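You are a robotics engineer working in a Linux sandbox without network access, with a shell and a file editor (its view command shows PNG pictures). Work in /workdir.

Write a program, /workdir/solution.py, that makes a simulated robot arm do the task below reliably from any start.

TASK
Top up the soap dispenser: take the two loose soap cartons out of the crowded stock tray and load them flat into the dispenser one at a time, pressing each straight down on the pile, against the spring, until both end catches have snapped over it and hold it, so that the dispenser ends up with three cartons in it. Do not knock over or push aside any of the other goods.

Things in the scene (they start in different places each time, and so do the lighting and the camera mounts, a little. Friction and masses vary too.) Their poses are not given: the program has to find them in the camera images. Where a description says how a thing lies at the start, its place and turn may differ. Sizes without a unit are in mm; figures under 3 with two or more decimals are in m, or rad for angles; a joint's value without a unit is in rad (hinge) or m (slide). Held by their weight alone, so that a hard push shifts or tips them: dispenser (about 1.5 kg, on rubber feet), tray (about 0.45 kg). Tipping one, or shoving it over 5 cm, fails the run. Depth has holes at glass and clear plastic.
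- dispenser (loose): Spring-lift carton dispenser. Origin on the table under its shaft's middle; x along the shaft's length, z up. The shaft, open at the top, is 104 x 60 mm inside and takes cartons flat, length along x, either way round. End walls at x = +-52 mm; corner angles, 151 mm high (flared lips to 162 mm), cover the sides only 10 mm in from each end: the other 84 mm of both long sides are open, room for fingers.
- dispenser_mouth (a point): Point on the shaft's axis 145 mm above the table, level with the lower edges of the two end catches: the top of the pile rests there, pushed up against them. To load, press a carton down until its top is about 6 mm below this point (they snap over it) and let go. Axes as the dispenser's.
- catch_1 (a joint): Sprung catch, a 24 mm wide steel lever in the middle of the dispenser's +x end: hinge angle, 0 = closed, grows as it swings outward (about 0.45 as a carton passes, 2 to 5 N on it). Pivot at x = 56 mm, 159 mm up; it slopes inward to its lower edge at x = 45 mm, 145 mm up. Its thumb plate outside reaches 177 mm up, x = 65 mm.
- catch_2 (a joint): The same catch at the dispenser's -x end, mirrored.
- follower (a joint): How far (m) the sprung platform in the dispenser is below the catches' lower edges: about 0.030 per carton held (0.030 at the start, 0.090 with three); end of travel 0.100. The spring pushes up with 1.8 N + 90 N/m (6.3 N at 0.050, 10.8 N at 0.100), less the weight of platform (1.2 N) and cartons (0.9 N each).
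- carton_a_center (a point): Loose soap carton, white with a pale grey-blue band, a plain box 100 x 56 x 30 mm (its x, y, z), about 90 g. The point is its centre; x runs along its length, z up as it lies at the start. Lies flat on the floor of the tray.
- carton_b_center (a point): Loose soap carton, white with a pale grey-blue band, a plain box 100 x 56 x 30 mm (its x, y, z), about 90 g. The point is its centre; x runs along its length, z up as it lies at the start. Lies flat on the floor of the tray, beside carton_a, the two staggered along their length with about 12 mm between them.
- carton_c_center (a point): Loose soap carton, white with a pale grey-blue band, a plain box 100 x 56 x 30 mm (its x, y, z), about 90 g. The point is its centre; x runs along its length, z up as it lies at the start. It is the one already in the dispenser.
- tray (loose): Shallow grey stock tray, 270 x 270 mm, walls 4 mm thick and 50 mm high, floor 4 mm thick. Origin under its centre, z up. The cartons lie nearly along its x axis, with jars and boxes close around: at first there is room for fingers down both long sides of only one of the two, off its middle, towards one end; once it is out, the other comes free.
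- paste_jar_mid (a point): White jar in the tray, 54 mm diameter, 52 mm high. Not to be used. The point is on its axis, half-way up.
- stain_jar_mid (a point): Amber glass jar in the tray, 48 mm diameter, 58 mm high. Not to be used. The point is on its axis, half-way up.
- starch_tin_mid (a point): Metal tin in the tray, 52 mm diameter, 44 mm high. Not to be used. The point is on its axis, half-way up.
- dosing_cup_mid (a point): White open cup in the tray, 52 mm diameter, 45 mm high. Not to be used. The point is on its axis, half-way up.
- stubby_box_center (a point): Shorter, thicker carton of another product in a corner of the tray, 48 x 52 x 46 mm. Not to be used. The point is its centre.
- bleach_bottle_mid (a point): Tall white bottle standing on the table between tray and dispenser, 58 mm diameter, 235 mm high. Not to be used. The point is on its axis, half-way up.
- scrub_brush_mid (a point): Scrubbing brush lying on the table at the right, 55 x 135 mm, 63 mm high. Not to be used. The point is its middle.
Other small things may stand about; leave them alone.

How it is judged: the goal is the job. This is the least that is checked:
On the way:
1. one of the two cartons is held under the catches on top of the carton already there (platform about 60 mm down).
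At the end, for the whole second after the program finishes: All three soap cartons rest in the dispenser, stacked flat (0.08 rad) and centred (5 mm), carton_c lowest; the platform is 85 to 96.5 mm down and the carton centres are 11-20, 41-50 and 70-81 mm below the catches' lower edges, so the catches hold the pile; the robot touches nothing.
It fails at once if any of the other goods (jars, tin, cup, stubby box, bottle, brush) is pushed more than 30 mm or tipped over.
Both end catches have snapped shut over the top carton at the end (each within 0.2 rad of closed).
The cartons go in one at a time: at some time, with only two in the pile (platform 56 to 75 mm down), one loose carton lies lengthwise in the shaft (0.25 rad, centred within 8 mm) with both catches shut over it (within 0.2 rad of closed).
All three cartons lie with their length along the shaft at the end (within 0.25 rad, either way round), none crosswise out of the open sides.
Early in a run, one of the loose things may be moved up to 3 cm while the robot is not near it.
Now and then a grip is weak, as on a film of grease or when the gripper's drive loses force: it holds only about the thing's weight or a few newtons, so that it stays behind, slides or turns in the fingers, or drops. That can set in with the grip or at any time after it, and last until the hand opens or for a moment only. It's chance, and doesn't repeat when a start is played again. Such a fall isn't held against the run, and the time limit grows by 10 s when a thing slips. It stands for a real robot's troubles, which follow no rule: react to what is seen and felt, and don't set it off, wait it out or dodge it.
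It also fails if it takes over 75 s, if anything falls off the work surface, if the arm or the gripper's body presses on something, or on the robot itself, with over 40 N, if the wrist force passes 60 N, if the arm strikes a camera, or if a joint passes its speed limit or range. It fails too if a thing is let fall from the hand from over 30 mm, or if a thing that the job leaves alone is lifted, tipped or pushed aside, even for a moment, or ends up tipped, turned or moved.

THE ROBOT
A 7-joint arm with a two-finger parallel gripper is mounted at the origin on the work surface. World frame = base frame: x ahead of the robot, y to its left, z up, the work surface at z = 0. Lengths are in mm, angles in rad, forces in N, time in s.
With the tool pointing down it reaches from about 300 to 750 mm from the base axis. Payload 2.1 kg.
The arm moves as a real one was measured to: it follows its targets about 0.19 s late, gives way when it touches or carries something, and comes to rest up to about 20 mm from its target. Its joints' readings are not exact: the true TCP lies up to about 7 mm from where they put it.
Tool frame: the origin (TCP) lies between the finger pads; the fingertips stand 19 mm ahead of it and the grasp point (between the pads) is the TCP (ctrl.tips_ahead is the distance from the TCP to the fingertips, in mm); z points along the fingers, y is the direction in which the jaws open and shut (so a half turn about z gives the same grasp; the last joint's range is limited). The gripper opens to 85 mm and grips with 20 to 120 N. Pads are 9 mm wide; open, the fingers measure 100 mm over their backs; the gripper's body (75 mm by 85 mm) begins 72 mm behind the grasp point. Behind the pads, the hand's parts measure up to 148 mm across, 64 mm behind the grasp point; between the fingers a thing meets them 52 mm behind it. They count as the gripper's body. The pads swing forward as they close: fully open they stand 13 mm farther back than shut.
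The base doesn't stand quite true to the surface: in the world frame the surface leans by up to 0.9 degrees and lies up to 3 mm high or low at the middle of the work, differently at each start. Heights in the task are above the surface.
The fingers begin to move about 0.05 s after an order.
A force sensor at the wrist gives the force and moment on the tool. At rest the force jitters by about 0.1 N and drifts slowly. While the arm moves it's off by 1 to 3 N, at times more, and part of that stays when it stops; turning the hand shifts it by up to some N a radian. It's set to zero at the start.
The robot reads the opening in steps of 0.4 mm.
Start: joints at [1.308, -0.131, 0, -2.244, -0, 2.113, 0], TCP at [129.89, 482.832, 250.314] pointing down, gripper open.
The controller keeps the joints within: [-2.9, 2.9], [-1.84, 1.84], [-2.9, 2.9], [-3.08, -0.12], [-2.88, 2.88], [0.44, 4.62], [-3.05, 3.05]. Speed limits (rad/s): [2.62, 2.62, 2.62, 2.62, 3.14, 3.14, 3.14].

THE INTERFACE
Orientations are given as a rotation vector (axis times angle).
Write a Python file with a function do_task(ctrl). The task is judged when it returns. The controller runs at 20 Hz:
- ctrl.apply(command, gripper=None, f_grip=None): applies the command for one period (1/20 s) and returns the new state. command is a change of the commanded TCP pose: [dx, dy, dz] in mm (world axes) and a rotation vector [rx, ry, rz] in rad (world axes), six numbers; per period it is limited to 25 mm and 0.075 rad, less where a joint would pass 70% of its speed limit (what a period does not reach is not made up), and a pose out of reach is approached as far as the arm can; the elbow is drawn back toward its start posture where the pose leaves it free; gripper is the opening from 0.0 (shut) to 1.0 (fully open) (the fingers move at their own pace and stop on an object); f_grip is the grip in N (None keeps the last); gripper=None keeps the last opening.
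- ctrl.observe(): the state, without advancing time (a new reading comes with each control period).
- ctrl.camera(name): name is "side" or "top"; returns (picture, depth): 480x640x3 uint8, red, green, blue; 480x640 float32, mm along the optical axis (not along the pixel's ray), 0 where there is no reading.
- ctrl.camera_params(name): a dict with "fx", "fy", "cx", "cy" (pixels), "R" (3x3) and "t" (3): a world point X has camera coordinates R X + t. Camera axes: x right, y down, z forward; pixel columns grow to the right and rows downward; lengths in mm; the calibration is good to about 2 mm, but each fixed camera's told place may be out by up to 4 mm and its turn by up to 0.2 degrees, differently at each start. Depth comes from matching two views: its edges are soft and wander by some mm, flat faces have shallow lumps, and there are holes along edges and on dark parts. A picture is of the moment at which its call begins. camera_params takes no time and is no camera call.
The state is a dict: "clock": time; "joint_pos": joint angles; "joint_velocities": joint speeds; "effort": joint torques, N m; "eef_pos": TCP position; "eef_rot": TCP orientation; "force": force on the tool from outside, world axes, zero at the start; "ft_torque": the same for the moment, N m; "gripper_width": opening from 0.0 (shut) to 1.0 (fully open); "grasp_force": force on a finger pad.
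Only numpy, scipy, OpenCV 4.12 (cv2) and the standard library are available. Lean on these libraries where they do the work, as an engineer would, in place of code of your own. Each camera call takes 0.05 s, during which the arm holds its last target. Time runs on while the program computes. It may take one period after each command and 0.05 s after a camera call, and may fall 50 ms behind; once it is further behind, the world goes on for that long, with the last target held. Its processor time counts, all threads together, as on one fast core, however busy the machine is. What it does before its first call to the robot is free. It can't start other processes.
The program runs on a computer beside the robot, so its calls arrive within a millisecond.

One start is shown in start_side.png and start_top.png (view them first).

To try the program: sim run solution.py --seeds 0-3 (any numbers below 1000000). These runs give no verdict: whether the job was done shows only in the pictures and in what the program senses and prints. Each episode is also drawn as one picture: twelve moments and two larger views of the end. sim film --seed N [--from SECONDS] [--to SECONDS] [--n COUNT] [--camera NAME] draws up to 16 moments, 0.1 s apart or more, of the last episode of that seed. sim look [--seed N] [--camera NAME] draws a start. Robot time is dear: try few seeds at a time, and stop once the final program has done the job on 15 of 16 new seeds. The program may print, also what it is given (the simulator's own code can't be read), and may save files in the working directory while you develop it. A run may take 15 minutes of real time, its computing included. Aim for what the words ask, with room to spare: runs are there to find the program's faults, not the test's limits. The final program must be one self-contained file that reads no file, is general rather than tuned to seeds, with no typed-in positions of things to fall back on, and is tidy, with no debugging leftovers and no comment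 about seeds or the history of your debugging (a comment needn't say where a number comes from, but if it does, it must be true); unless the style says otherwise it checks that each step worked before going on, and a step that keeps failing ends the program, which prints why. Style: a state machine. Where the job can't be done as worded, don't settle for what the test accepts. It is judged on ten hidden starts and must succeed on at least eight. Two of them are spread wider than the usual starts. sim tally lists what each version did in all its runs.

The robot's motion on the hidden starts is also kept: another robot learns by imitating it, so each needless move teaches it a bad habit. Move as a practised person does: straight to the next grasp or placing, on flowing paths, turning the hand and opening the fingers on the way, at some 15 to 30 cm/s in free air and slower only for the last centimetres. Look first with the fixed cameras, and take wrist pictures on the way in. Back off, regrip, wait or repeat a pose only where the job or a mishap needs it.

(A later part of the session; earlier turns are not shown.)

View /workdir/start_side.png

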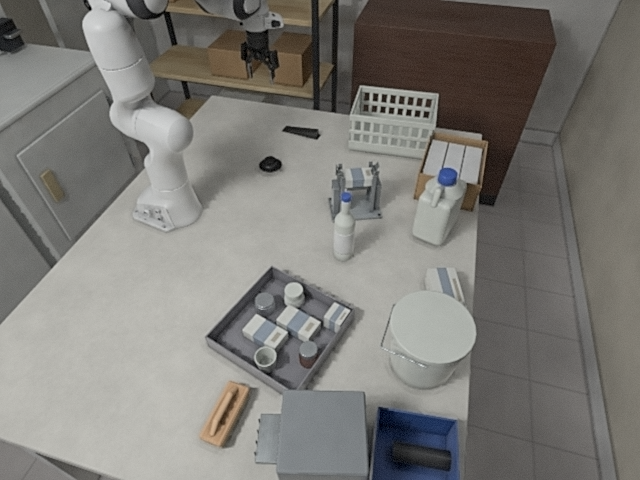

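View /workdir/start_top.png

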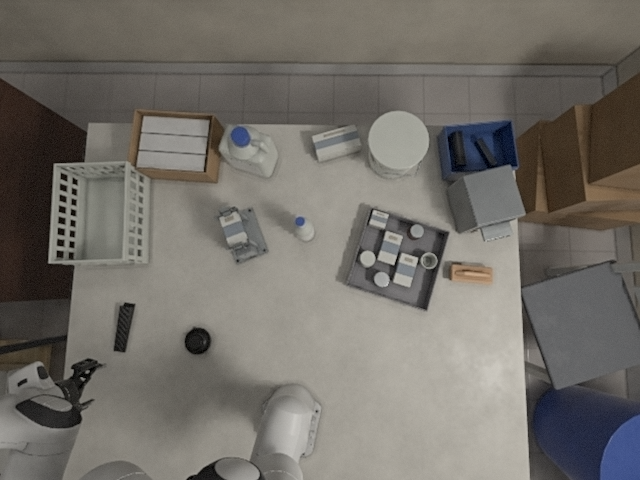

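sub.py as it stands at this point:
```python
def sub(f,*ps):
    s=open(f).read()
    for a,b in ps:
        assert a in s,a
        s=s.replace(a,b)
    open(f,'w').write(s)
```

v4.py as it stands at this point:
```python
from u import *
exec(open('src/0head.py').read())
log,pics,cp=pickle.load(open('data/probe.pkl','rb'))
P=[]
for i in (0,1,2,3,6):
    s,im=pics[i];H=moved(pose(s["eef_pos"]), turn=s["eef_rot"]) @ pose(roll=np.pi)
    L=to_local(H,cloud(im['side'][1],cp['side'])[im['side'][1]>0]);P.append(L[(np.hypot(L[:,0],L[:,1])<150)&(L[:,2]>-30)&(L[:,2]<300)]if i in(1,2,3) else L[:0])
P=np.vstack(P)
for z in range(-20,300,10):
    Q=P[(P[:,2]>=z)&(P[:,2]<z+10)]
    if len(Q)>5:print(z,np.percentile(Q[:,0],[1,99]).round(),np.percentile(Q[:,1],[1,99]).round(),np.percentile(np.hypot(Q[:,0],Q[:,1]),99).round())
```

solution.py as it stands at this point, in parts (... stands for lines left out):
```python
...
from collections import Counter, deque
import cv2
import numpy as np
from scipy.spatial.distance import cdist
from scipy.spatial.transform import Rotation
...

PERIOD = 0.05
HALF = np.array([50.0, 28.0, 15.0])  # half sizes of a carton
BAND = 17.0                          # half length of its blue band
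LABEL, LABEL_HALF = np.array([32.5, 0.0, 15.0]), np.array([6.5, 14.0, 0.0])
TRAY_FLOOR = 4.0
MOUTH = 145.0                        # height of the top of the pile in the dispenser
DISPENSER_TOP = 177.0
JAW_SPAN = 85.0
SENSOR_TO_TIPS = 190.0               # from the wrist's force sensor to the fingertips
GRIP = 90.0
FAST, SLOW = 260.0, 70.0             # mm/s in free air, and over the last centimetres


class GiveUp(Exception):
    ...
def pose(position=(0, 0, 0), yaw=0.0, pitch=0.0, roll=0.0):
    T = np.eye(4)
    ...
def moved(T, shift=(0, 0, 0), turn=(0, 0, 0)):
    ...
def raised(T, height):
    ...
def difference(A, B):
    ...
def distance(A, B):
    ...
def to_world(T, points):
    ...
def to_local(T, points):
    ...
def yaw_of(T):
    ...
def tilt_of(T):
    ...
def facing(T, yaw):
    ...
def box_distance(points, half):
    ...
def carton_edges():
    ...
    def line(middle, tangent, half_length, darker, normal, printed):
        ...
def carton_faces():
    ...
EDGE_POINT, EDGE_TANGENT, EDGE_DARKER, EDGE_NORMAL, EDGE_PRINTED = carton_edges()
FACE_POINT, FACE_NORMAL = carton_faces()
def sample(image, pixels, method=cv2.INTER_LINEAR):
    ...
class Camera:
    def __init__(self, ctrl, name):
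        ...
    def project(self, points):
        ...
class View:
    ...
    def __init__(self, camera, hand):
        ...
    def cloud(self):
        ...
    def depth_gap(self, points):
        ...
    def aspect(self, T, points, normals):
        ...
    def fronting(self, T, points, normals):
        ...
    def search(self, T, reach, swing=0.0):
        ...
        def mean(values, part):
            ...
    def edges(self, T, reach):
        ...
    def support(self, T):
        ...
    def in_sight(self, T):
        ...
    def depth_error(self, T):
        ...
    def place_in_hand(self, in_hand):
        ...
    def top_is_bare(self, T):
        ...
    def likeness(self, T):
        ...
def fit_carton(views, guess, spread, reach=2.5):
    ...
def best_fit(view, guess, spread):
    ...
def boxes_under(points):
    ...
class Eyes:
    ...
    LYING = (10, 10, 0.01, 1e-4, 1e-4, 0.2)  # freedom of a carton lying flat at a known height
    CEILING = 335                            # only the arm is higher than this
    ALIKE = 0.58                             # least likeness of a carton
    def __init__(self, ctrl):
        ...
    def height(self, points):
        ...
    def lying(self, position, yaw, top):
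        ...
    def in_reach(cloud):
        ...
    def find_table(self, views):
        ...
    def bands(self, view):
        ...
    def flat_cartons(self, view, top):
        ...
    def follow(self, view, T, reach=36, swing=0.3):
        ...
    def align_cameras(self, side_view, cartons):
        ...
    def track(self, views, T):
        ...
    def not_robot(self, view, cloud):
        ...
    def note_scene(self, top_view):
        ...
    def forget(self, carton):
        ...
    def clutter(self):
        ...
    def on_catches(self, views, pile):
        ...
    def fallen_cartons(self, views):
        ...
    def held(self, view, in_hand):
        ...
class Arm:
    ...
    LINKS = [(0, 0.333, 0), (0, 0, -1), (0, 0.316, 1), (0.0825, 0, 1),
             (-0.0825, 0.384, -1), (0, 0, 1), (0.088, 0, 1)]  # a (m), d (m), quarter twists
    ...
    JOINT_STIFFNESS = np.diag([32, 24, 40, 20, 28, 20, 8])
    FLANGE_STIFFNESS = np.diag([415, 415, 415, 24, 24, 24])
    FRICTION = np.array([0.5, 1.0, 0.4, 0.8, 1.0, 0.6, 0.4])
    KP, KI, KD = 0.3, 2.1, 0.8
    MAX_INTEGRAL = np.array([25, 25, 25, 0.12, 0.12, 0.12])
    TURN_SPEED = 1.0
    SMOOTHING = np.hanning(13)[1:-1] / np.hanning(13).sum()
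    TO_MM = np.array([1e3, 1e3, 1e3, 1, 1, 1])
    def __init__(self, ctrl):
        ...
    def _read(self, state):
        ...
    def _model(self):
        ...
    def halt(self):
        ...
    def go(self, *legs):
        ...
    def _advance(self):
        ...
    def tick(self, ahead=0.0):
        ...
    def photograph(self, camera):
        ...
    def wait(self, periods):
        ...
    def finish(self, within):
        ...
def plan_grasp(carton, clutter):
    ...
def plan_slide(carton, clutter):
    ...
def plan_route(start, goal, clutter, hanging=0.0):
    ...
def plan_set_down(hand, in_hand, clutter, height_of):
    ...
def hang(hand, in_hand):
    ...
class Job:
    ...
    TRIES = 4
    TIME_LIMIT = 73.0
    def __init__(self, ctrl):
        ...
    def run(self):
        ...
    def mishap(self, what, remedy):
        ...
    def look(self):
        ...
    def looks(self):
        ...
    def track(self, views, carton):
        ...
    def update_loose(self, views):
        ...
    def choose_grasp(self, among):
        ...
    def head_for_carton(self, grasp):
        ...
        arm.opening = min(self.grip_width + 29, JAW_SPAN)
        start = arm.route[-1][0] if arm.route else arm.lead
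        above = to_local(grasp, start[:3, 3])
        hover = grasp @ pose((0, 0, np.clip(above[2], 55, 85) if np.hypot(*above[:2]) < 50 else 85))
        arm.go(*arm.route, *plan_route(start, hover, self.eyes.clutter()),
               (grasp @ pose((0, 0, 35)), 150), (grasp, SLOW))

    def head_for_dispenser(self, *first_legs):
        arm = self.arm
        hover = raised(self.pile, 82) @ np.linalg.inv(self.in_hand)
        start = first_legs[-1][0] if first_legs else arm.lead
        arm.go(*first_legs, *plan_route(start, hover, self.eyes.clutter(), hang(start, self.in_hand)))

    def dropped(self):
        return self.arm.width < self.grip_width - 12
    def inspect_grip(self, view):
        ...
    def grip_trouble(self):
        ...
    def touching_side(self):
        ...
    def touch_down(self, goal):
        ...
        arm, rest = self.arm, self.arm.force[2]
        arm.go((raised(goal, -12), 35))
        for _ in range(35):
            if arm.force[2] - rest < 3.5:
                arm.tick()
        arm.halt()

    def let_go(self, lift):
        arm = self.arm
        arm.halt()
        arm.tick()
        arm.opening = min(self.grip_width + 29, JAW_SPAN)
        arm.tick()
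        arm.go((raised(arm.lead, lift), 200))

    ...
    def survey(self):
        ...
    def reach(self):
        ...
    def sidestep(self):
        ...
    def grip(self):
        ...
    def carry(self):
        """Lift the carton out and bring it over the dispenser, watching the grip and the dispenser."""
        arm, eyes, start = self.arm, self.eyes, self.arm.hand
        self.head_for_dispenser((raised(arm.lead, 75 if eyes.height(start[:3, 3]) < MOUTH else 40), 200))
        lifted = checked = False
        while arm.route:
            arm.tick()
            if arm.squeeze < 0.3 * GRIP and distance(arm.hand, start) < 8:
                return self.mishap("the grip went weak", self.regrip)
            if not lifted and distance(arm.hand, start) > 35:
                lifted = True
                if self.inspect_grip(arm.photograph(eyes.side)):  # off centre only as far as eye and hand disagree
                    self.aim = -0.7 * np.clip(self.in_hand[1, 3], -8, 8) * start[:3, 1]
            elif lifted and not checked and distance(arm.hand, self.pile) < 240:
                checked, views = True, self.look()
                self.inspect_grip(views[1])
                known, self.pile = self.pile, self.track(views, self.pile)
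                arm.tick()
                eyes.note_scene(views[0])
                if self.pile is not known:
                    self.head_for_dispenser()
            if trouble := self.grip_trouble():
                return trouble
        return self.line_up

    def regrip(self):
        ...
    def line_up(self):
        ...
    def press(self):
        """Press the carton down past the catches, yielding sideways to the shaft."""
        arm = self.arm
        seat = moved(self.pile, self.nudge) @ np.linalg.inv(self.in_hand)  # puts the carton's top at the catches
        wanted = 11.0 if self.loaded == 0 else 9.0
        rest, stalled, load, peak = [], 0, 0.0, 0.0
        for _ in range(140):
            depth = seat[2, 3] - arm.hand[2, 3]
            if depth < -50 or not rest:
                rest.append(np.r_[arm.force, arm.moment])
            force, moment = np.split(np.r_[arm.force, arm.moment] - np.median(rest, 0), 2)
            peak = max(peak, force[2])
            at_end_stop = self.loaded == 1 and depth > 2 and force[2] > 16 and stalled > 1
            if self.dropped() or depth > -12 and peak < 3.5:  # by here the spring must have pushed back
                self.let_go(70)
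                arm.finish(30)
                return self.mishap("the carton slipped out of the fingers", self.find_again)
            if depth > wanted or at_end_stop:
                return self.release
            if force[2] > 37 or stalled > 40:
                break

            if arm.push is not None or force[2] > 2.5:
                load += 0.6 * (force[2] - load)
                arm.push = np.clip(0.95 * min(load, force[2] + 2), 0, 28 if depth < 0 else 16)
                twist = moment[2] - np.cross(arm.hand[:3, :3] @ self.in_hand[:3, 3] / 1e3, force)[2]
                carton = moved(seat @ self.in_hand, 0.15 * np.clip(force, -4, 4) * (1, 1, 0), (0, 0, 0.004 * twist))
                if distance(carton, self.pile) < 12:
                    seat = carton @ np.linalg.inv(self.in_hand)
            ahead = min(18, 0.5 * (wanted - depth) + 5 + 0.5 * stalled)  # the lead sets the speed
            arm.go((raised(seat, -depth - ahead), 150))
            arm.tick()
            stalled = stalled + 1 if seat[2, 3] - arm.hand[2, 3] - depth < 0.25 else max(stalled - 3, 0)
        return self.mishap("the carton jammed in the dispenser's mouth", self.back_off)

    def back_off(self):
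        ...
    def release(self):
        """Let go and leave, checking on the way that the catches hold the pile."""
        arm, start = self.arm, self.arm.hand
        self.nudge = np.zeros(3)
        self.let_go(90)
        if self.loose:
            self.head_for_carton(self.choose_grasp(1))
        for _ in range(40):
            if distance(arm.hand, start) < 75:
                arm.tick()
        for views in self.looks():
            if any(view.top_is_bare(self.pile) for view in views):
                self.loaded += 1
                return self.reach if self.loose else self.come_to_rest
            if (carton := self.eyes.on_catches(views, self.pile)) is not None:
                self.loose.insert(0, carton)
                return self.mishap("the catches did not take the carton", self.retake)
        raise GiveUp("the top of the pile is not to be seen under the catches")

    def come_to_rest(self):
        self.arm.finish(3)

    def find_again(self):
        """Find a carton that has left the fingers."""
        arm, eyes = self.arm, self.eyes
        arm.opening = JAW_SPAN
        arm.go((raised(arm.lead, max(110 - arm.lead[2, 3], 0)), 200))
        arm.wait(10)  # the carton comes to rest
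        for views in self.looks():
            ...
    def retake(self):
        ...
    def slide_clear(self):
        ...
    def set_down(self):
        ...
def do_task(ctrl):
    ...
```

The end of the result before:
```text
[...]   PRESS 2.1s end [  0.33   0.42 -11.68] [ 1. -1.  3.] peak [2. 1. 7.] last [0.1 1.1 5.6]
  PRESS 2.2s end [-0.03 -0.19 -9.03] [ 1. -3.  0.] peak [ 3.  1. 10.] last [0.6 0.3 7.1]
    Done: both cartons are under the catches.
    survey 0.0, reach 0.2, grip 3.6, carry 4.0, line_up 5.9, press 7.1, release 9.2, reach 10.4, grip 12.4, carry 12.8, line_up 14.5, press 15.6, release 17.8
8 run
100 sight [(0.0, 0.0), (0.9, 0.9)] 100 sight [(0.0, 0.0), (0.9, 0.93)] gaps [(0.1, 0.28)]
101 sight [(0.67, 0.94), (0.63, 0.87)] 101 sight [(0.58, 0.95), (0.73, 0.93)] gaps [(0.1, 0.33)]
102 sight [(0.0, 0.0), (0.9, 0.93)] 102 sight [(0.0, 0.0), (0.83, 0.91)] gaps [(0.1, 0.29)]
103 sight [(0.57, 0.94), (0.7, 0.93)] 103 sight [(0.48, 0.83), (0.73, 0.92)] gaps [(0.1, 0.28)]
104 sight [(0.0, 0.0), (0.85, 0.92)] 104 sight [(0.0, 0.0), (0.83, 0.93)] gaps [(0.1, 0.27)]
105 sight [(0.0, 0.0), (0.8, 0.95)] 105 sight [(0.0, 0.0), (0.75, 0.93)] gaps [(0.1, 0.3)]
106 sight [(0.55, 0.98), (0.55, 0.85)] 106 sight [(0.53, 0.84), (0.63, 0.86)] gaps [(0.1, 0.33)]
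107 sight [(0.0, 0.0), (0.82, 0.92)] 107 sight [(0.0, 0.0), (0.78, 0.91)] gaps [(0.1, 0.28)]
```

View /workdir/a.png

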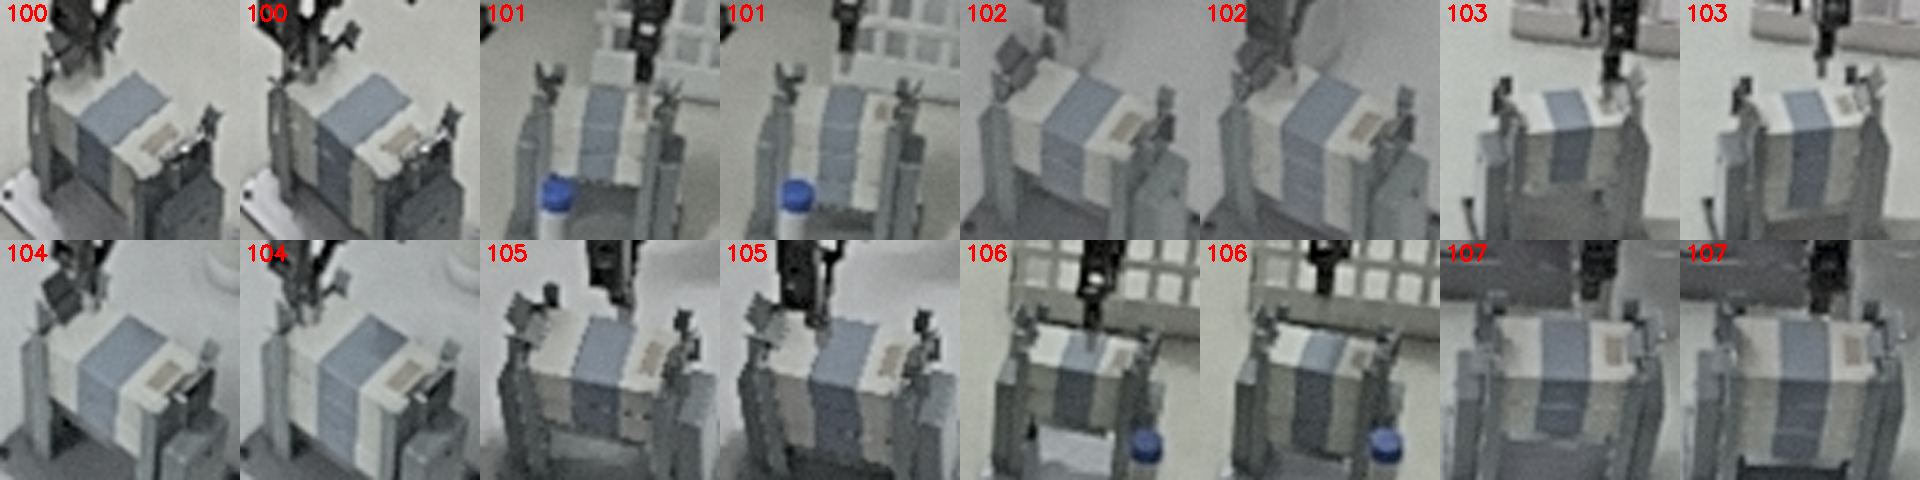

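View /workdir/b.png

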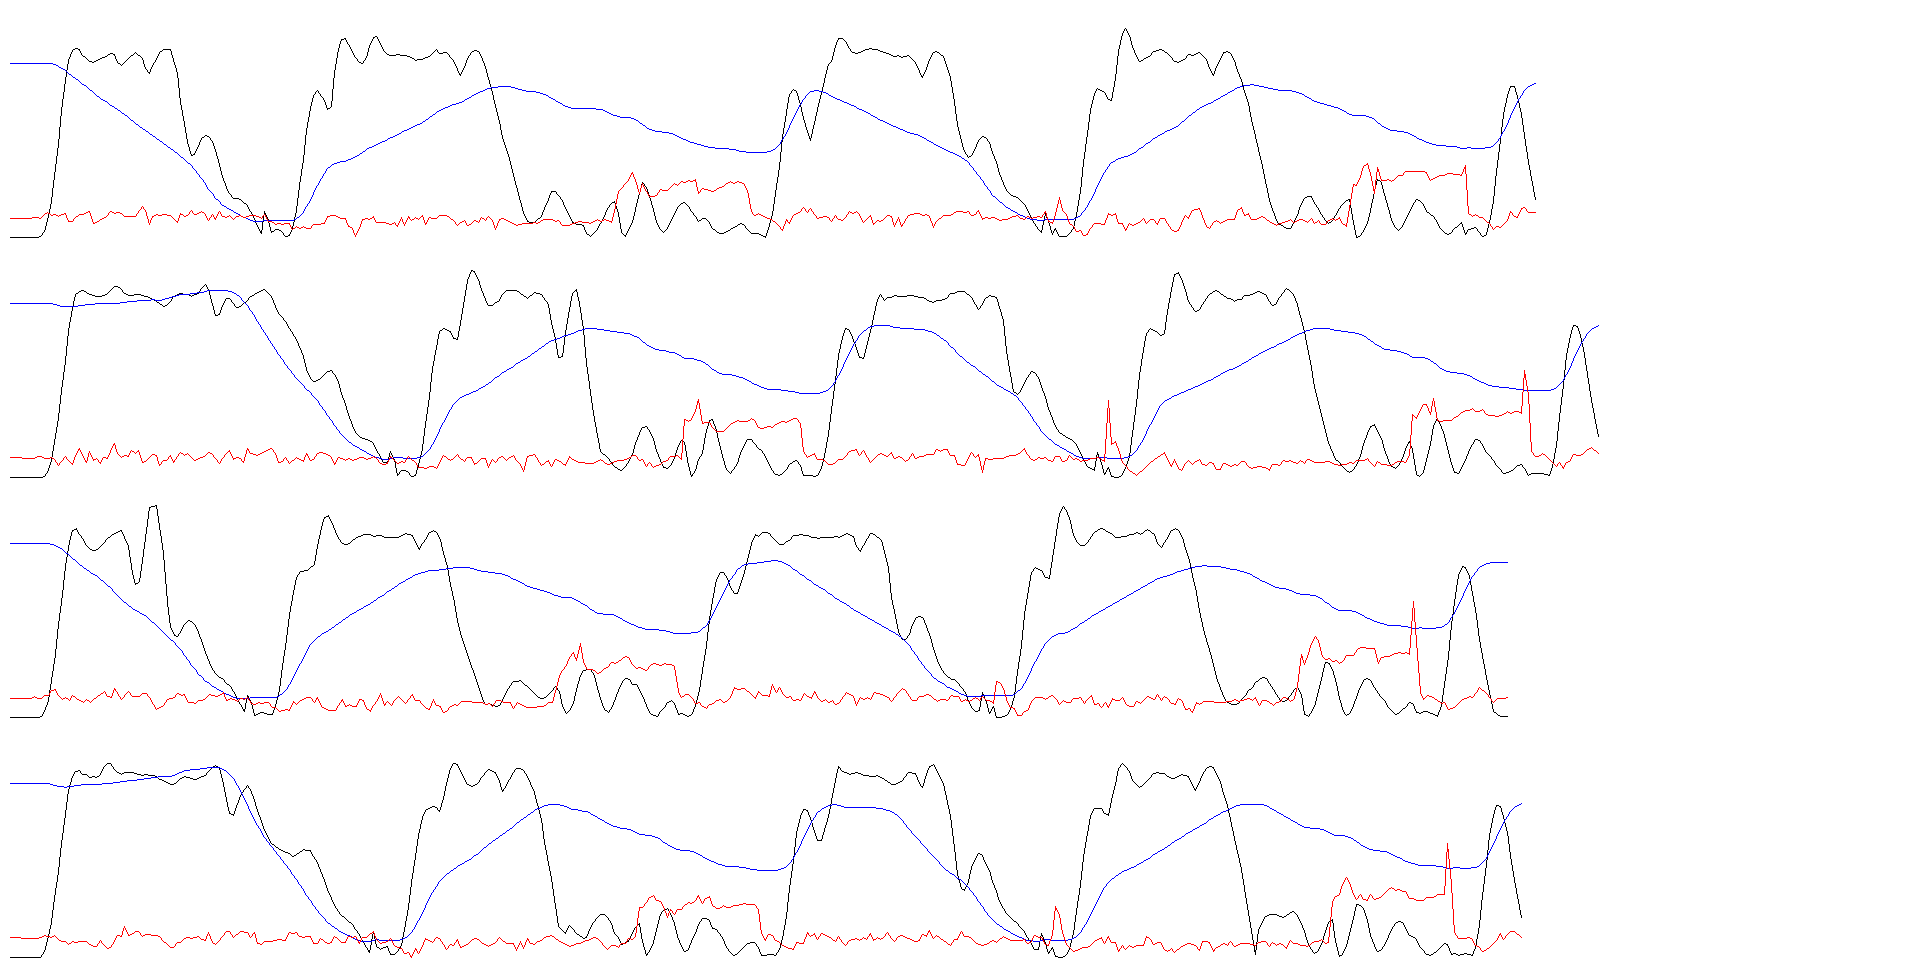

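```bash
cd /workdir; python3 - <<'E'
from sub import sub
sub('src/4job.py',("wanted = 11.0 if self.loaded == 0 else 9.0","wanted = 10.0 if self.loaded == 0 else 8.0  # with three cartons the platform's travel ends at 10"),
('''    def come_to_rest(self):
        self.arm.finish(3)
''','''    def come_to_rest(self):
        """Stop above the dispenser, touching nothing."""
        self.arm.finish(3)
        self.arm.wait(3)
'''),
('raise GiveUp("the top of the pile is not to be seen under the catches")','return self.mishap("the top of the pile is not under the catches", self.find_again)'),
('''    def head_for_dispenser(self, *first_legs):
''','''    def head_for_dispenser(self, *first_legs):
        """Set the route that brings the held carton over the dispenser's mouth."""
'''),('''    def let_go(self, lift):
''','''    def let_go(self, lift):
        """Stop pressing, open the fingers and start to rise."""
'''),('''                if self.inspect_grip(arm.photograph(eyes.side)):  # off centre only as far as eye and hand disagree
''','''                if self.inspect_grip(arm.photograph(eyes.side)):
                    # The pads centre the carton, so any offset seen is between the cameras and the arm.
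'''))
sub('src/0head.py',("DISPENSER_TOP = 177.0\n",""))
E
cat src/[0-9]*.py > solution.py; sed -n '1,/^class Arm/p' solution.py | grep -n -i -e seed -e TODO; wc -l solution.py; sim run solution.py --seeds 200-215 | tee final.txt | grep -v printed
```

```text
1102 solution.py
seed 200: ran (22.14 s, 0.19 s of it while the program computed)
  peaks (forces smoothed over 0.04 s; joint_speed as a share of its limit): {'wrist_N': 12.45, 'joint_speed': 0.22}
    Done: both cartons are under the catches.
seed 201: ran (23.22 s, 0.17 s of it while the program computed)
  peaks (forces smoothed over 0.04 s; joint_speed as a share of its limit): {'wrist_N': 12.39, 'joint_speed': 0.29}
    Done: both cartons are under the catches.
seed 202: ran (21.57 s, 0.22 s of it while the program computed)
  peaks (forces smoothed over 0.04 s; joint_speed as a share of its limit): {'wrist_N': 9.27, 'joint_speed': 0.23}
    Done: both cartons are under the catches.
seed 203: ran (22.47 s, 0.27 s of it while the program computed)
  peaks (forces smoothed over 0.04 s; joint_speed as a share of its limit): {'wrist_N': 11.1, 'joint_speed': 0.27}
    Done: both cartons are under the catches.
seed 204: ran (23.02 s, 0.27 s of it while the program computed)
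  peaks (forces smoothed over 0.04 s; joint_speed as a share of its limit): {'wrist_N': 18.24, 'joint_speed': 0.35}
    Done: both cartons are under the catches.
seed 205: ran (23.15 s, 0.25 s of it while the program computed)
  peaks (forces smoothed over 0.04 s; joint_speed as a share of its limit): {'wrist_N': 9.31, 'joint_speed': 0.25}
    Done: both cartons are under the catches.
seed 206: ran (21.89 s, 0.19 s of it while the program computed)
  peaks (forces smoothed over 0.04 s; joint_speed as a share of its limit): {'wrist_N': 13.5, 'joint_speed': 0.27}
    Done: both cartons are under the catches.
seed 207: ran (22.39 s, 0.24 s of it while the program computed)
  peaks (forces smoothed over 0.04 s; joint_speed as a share of its limit): {'wrist_N': 10.74, 'joint_speed': 0.24}
    Done: both cartons are under the catches.
seed 208: ran (22.44 s, 0.19 s of it while the program computed)
  peaks (forces smoothed over 0.04 s; joint_speed as a share of its limit): {'wrist_N': 9.68, 'joint_speed': 0.27}
    Done: both cartons are under the catches.
seed 209: ran (25.47 s, 0.17 s of it while the program computed)
  peaks (forces smoothed over 0.04 s; joint_speed as a share of its limit): {'wrist_N': 12.39, 'joint_speed': 0.29}
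    5.5 s: the grip went weak
    Done: both cartons are under the catches.
seed 210: ran (24.13 s, 0.28 s of it while the program computed)
  peaks (forces smoothed over 0.04 s; joint_speed as a share of its limit): {'wrist_N': 10.54, 'joint_speed': 0.25}
    Done: both cartons are under the catches.
seed 211: ran (21.4 s, 0.25 s of it while the program computed)
  peaks (forces smoothed over 0.04 s; joint_speed as a share of its limit): {'wrist_N': 9.71, 'joint_speed': 0.24}
    Done: both cartons are under the catches.
seed 212: ran (27.9 s, 0.2 s of it while the program computed)
  peaks (forces smoothed over 0.04 s; joint_speed as a share of its limit): {'wrist_N': 11.23, 'joint_speed': 0.35}
    5.7 s: the grip went weak
    6.8 s: the grip went weak
    7.8 s: the grip went weak
    Done: both cartons are under the catches.
seed 213: ran (23.82 s, 0.28 s of it while the program computed)
  peaks (forces smoothed over 0.04 s; joint_speed as a share of its limit): {'wrist_N': 13.69, 'joint_speed': 0.26}
    Done: both cartons are under the catches.
seed 214: ran (23.94 s, 0.19 s of it while the program computed)
  peaks (forces smoothed over 0.04 s; joint_speed as a share of its limit): {'wrist_N': 12.08, 'joint_speed': 0.33}
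    Done: both cartons are under the catches.
seed 215: ran (22.71 s, 0.26 s of it while the program computed)
  peaks (forces smoothed over 0.04 s; joint_speed as a share of its limit): {'wrist_N': 9.23, 'joint_speed': 0.33}
    Done: both cartons are under the catches.
seed 200 drawn, picture: /workdir/pics/film_84_200.png
seed 201 drawn, picture: /workdir/pics/film_84_201.png
seed 202 drawn, picture: /workdir/pics/film_84_202.png
seed 203 drawn, picture: /workdir/pics/film_84_203.png
seed 204 drawn, picture: /workdir/pics/film_84_204.png
seed 205 drawn, picture: /workdir/pics/film_84_205.png
seed 206 drawn, picture: /workdir/pics/film_84_206.png
seed 207 drawn, picture: /workdir/pics/film_84_207.png
seed 208 drawn, picture: /workdir/pics/film_84_208.png
seed 209 drawn, picture: /workdir/pics/film_84_209.png
seed 210 drawn, picture: /workdir/pics/film_84_210.png
seed 211 drawn, picture: /workdir/pics/film_84_211.png
seed 212 drawn, picture: /workdir/pics/film_84_212.png
seed 213 drawn, picture: /workdir/pics/film_84_213.png
seed 214 drawn, picture: /workdir/pics/film_84_214.png
seed 215 drawn, picture: /workdir/pics/film_84_215.png
16 run
```

```bash
cd /workdir; python3 - <<'E'
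exec(open('an.py').read())
a=[];b=[]
for s in range(200,216):
    im=cv2.imread(f'pics/film_84_{s}.png')
    for o,c in((a,im[750:1050,760:1080]),(b,im[800:1000,90:490])):
        c=cv2.resize(c,None,fx=480/c.shape[1],fy=480/c.shape[1],interpolation=cv2.INTER_CUBIC);cv2.putText(c,str(s),(5,20),0,.7,(0,0,255),2);o.append(c)
sheet(a,4);sheet(b,4,'b.png')
E
sim film --seed 212 --from 5.2 --to 9.8 --n 16 --camera side | tee f.txt; cp $(grep -o '/workdir.*png' f.txt) c.png
```

View /workdir/a.png

View /workdir/b.png

View /workdir/c.png

```text
picture: /workdir/pics/part_0_212.png
```

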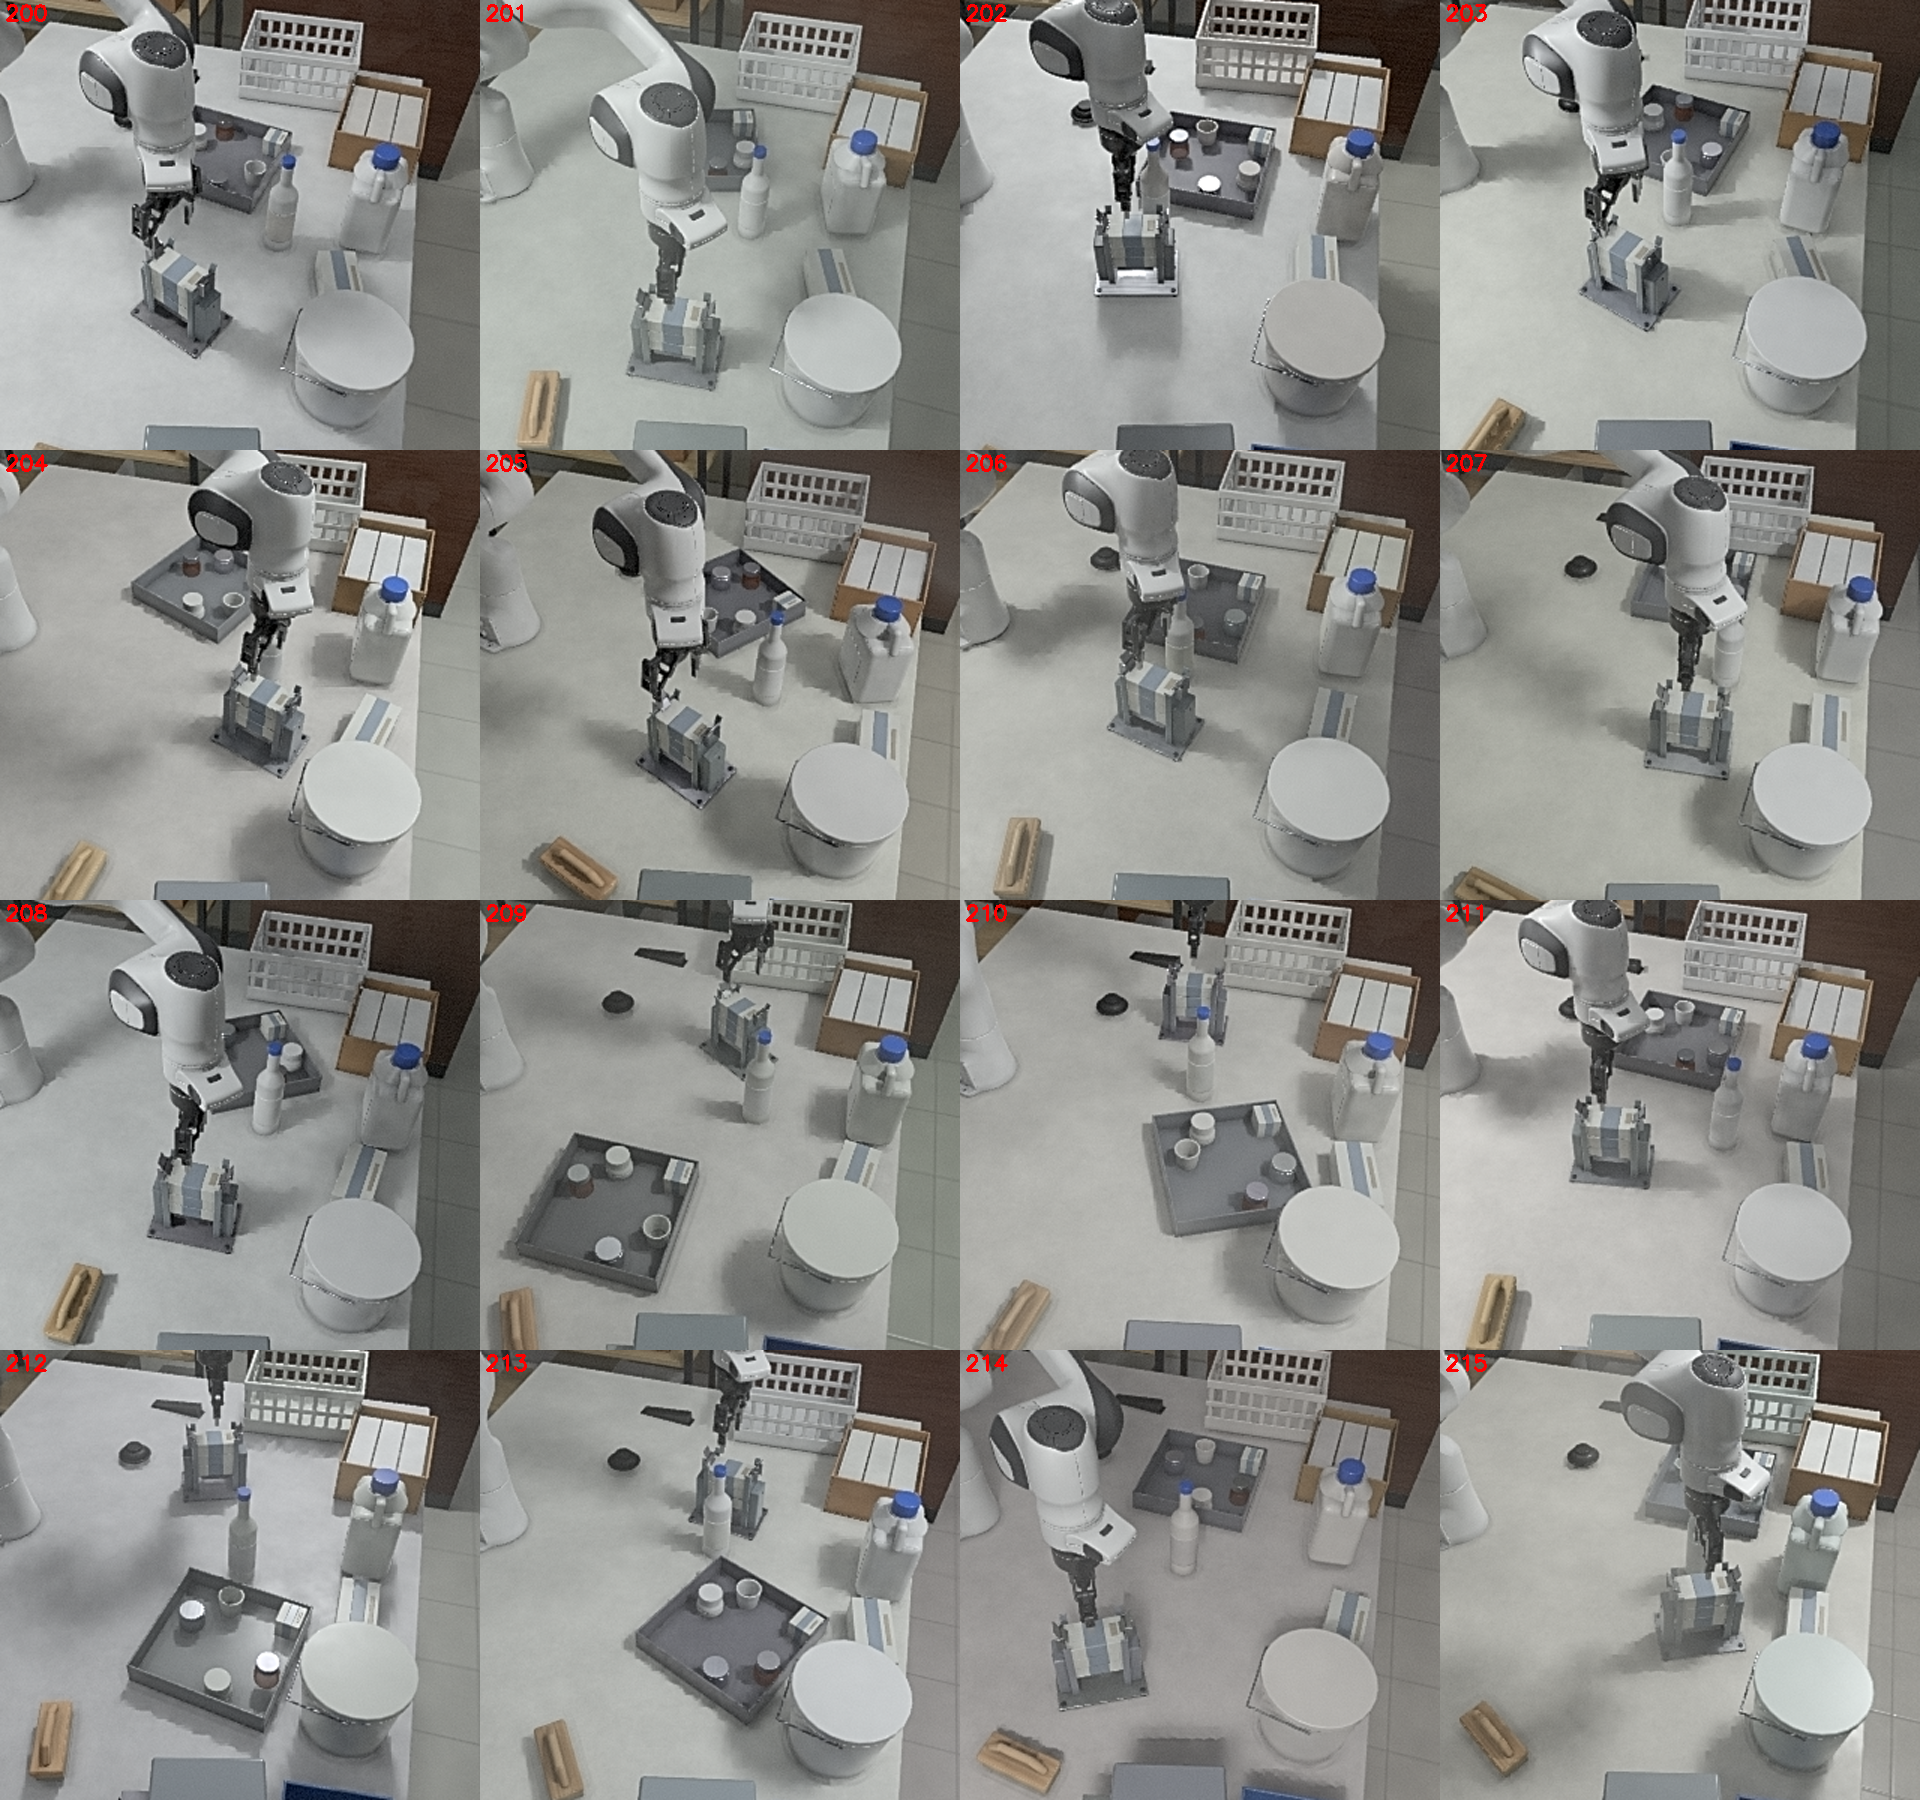

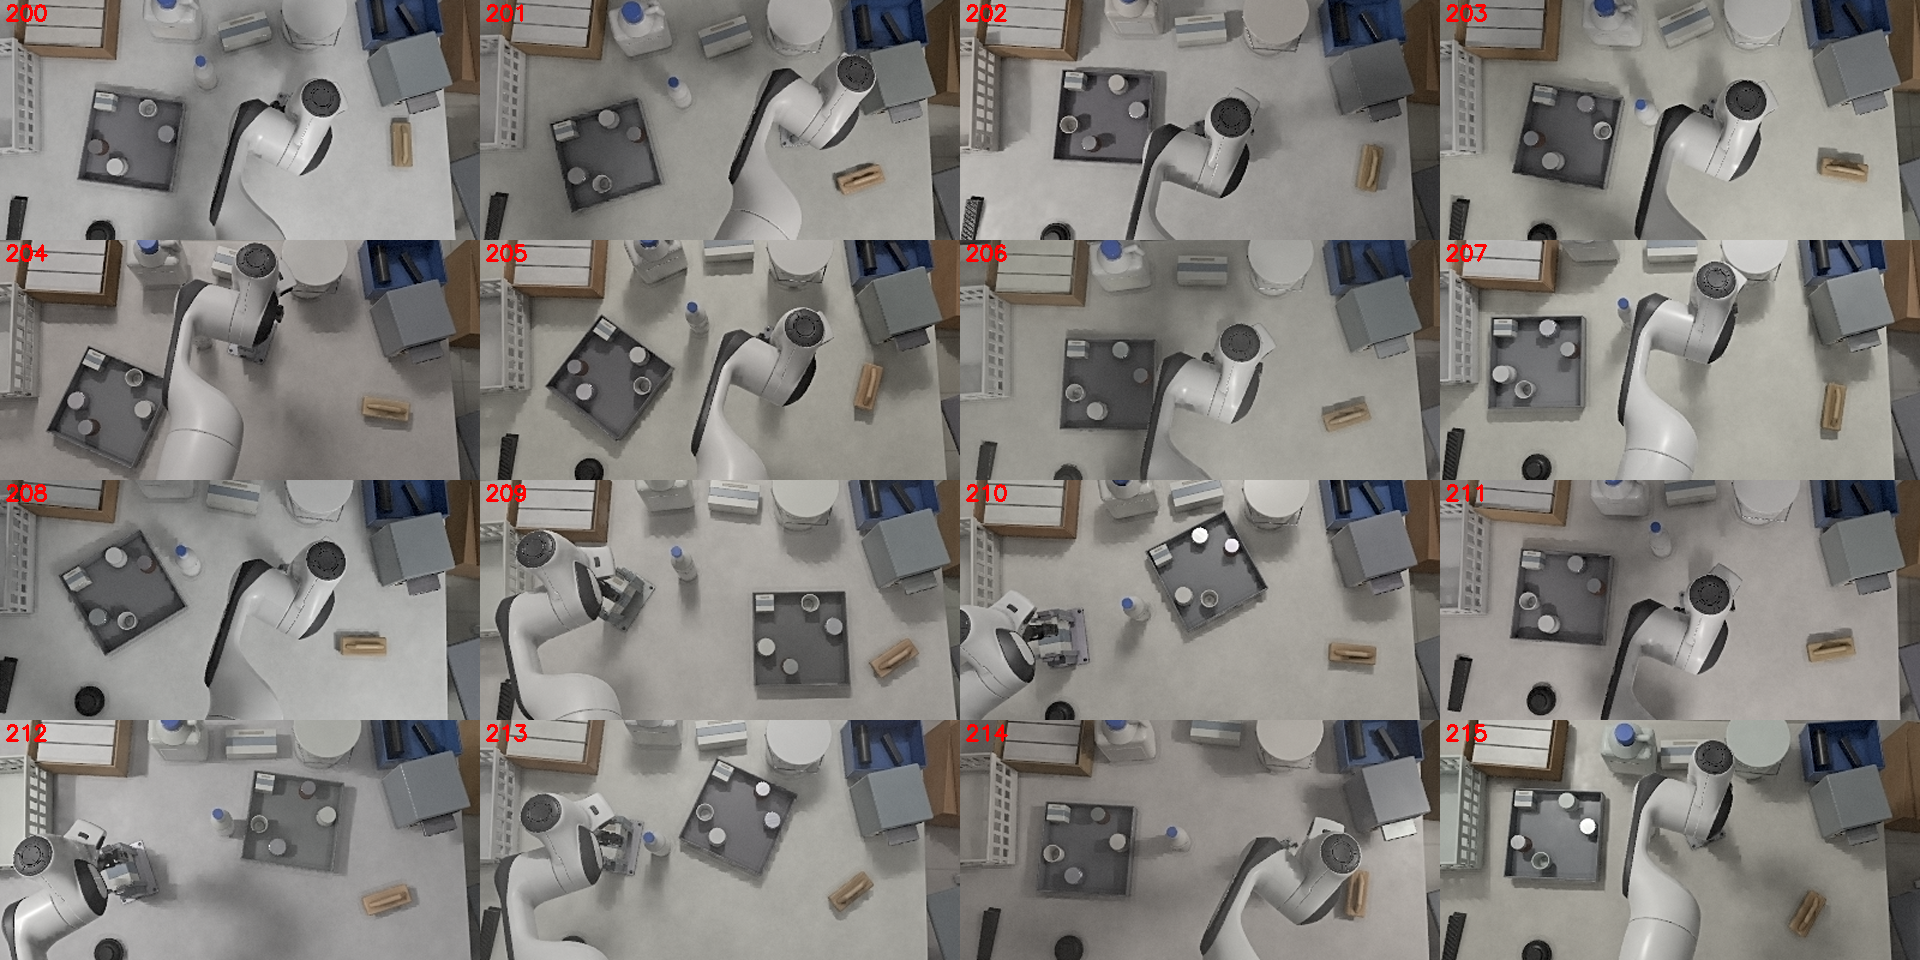

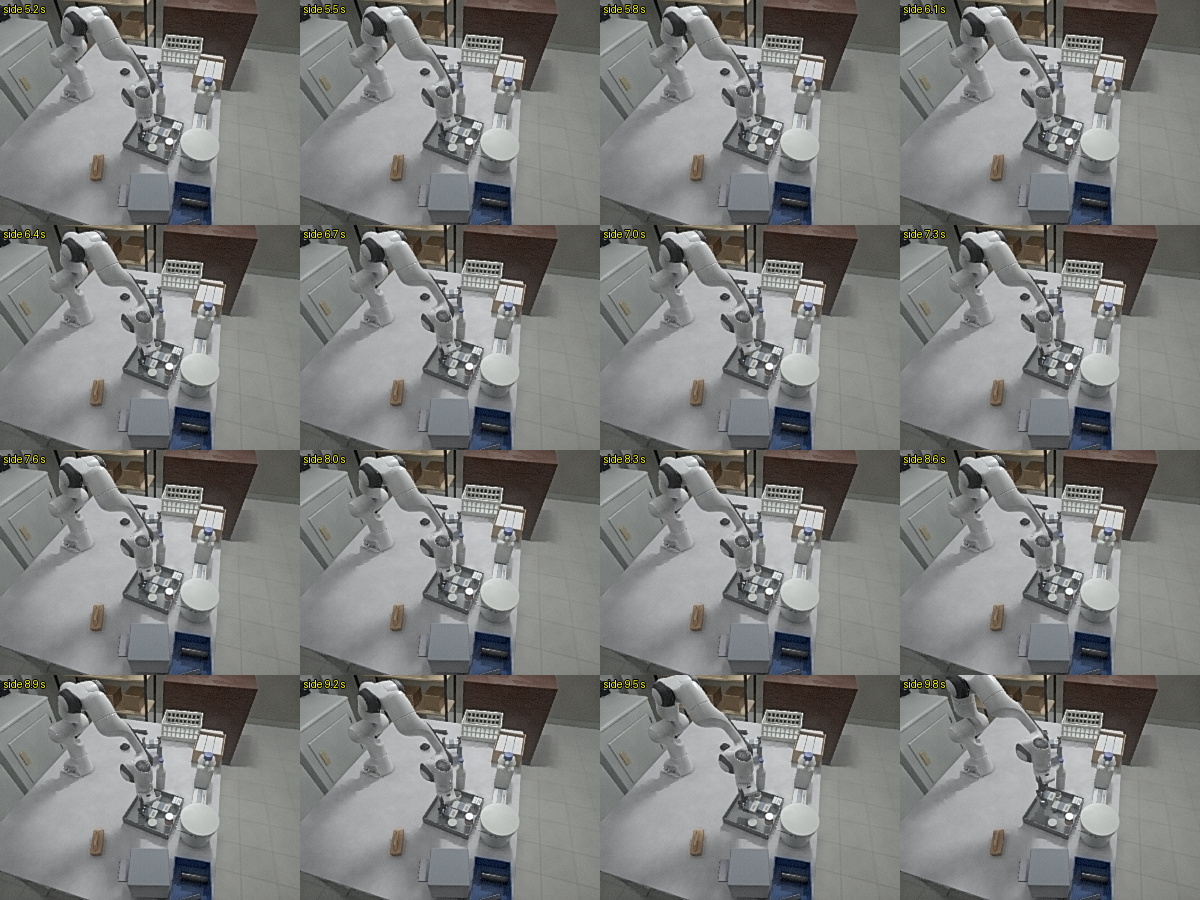

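```bash
cd /workdir; sed -i 's/TRIES = 4/TRIES = 6/' src/4job.py; cat src/[0-9]*.py > solution.py
python3 - <<'E'
import ast,re
s=open('solution.py').read();t=ast.parse(s)
names=[n.name for n in ast.walk(t) if isinstance(n,(ast.FunctionDef,ast.ClassDef))]+re.findall(r'^\s*([A-Z_]+) =',s,re.M)
print('unused',[n for n in names if len(re.findall(r'\b'+n+r'\b',s))<2],'dups',{n for n in names if names.count(n)>1})
E
grep -n -e 'open(' -e pickle -e '^import' -e '^from' solution.py; sim run solution.py --seeds 216-217; sim tally | tail -20
python3 -c "
import cv2,glob,numpy as np
cv2.imwrite('a.png',np.vstack([cv2.imread(glob.glob(f'pics/film_*_{s}.png')[0])[675:] for s in(216,217)]))"
```

View /workdir/a.png

```text
unused ['do_task'] dups {'T', 'track', '__init__'}
6:from collections import Counter, deque
8:import cv2
9:import numpy as np
10:from scipy.spatial.distance import cdist
11:from scipy.spatial.transform import Rotation
seed 216: ran (22.57 s, 0.22 s of it while the program computed)
  peaks (forces smoothed over 0.04 s; joint_speed as a share of its limit): {'wrist_N': 13.41, 'joint_speed': 0.37}
  printed:
    Done: both cartons are under the catches.
seed 217: ran (24.75 s, 0.2 s of it while the program computed)
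  peaks (forces smoothed over 0.04 s; joint_speed as a share of its limit): {'wrist_N': 35.53, 'joint_speed': 0.29}
  printed:
    8.7 s: the carton jammed in the dispenser's mouth
    Done: both cartons are under the catches.
seed 216 drawn, picture: /workdir/pics/film_86_216.png
seed 217 drawn, picture: /workdir/pics/film_86_217.png
2 run
version 1, grab.py: 6 runs, on seeds 0-5; peak wrist force 0 N, highest fall 0 mm, largest shift of a thing to be left alone 0 mm
version 2, probe.py: 1 runs, on seeds 2; peak wrist force 1 N, highest fall 0 mm, largest shift of a thing to be left alone 0 mm
version 3, dev.py: 3 runs, on seeds 0-2; peak wrist force 28 N, highest fall 1 mm, largest shift of a thing to be left alone 0 mm
version 4, grab.py: 24 runs, on seeds 6-29; peak wrist force 0 N, highest fall 0 mm, largest shift of a thing to be left alone 0 mm
version 5, dev.py: 3 runs, on seeds 0-2; peak wrist force 17 N, highest fall 0 mm, largest shift of a thing to be left alone 0 mm
version 6, dev.py: 9 runs, on seeds 3-11; peak wrist force 30 N, highest fall 2 mm, largest shift of a thing to be left alone 1 mm
version 7, dev.py: 6 runs, on seeds 12-17; peak wrist force 45 N, highest fall 118 mm, largest shift of a thing to be left alone 5 mm
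version 8, dev.py: 5 runs, on seeds 16,18-21; peak wrist force 23 N, highest fall 77 mm, largest shift of a thing to be left alone 0 mm
version 9, dev.py: 3 runs, on seeds 22-24; peak wrist force 25 N, highest fall 1 mm, largest shift of a thing to be left alone 1 mm
version 10, dev.py: 8 runs, on seeds 100-107; peak wrist force 17 N, highest fall 0 mm, largest shift of a thing to be left alone 1 mm
version 11, solution.py: 16 runs, on seeds 200-215; peak wrist force 18 N, highest fall 1 mm, largest shift of a thing to be left alone 1 mm
version 12, solution.py as it stands: 2 runs, on seeds 216-217; peak wrist force 36 N, highest fall 1 mm, largest shift of a thing to be left alone 0 mm
```

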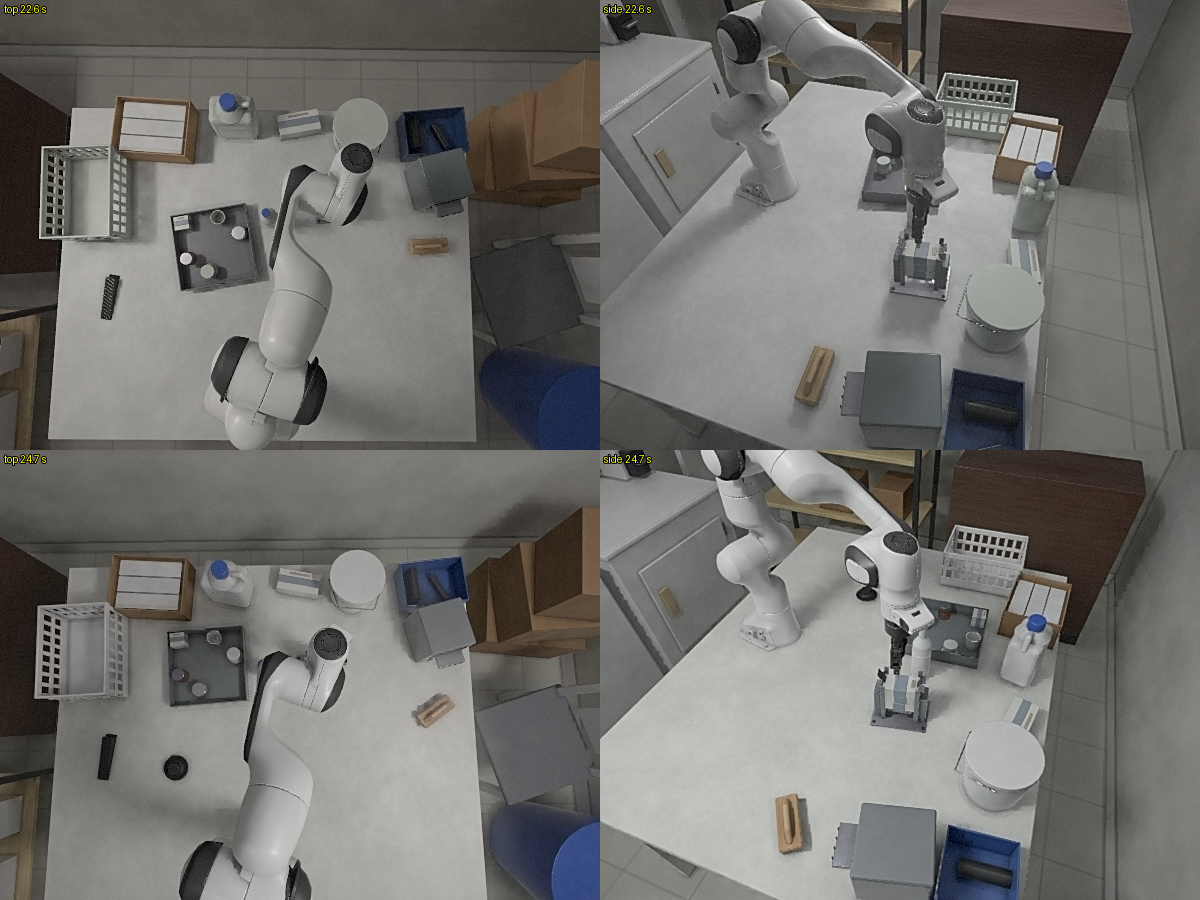

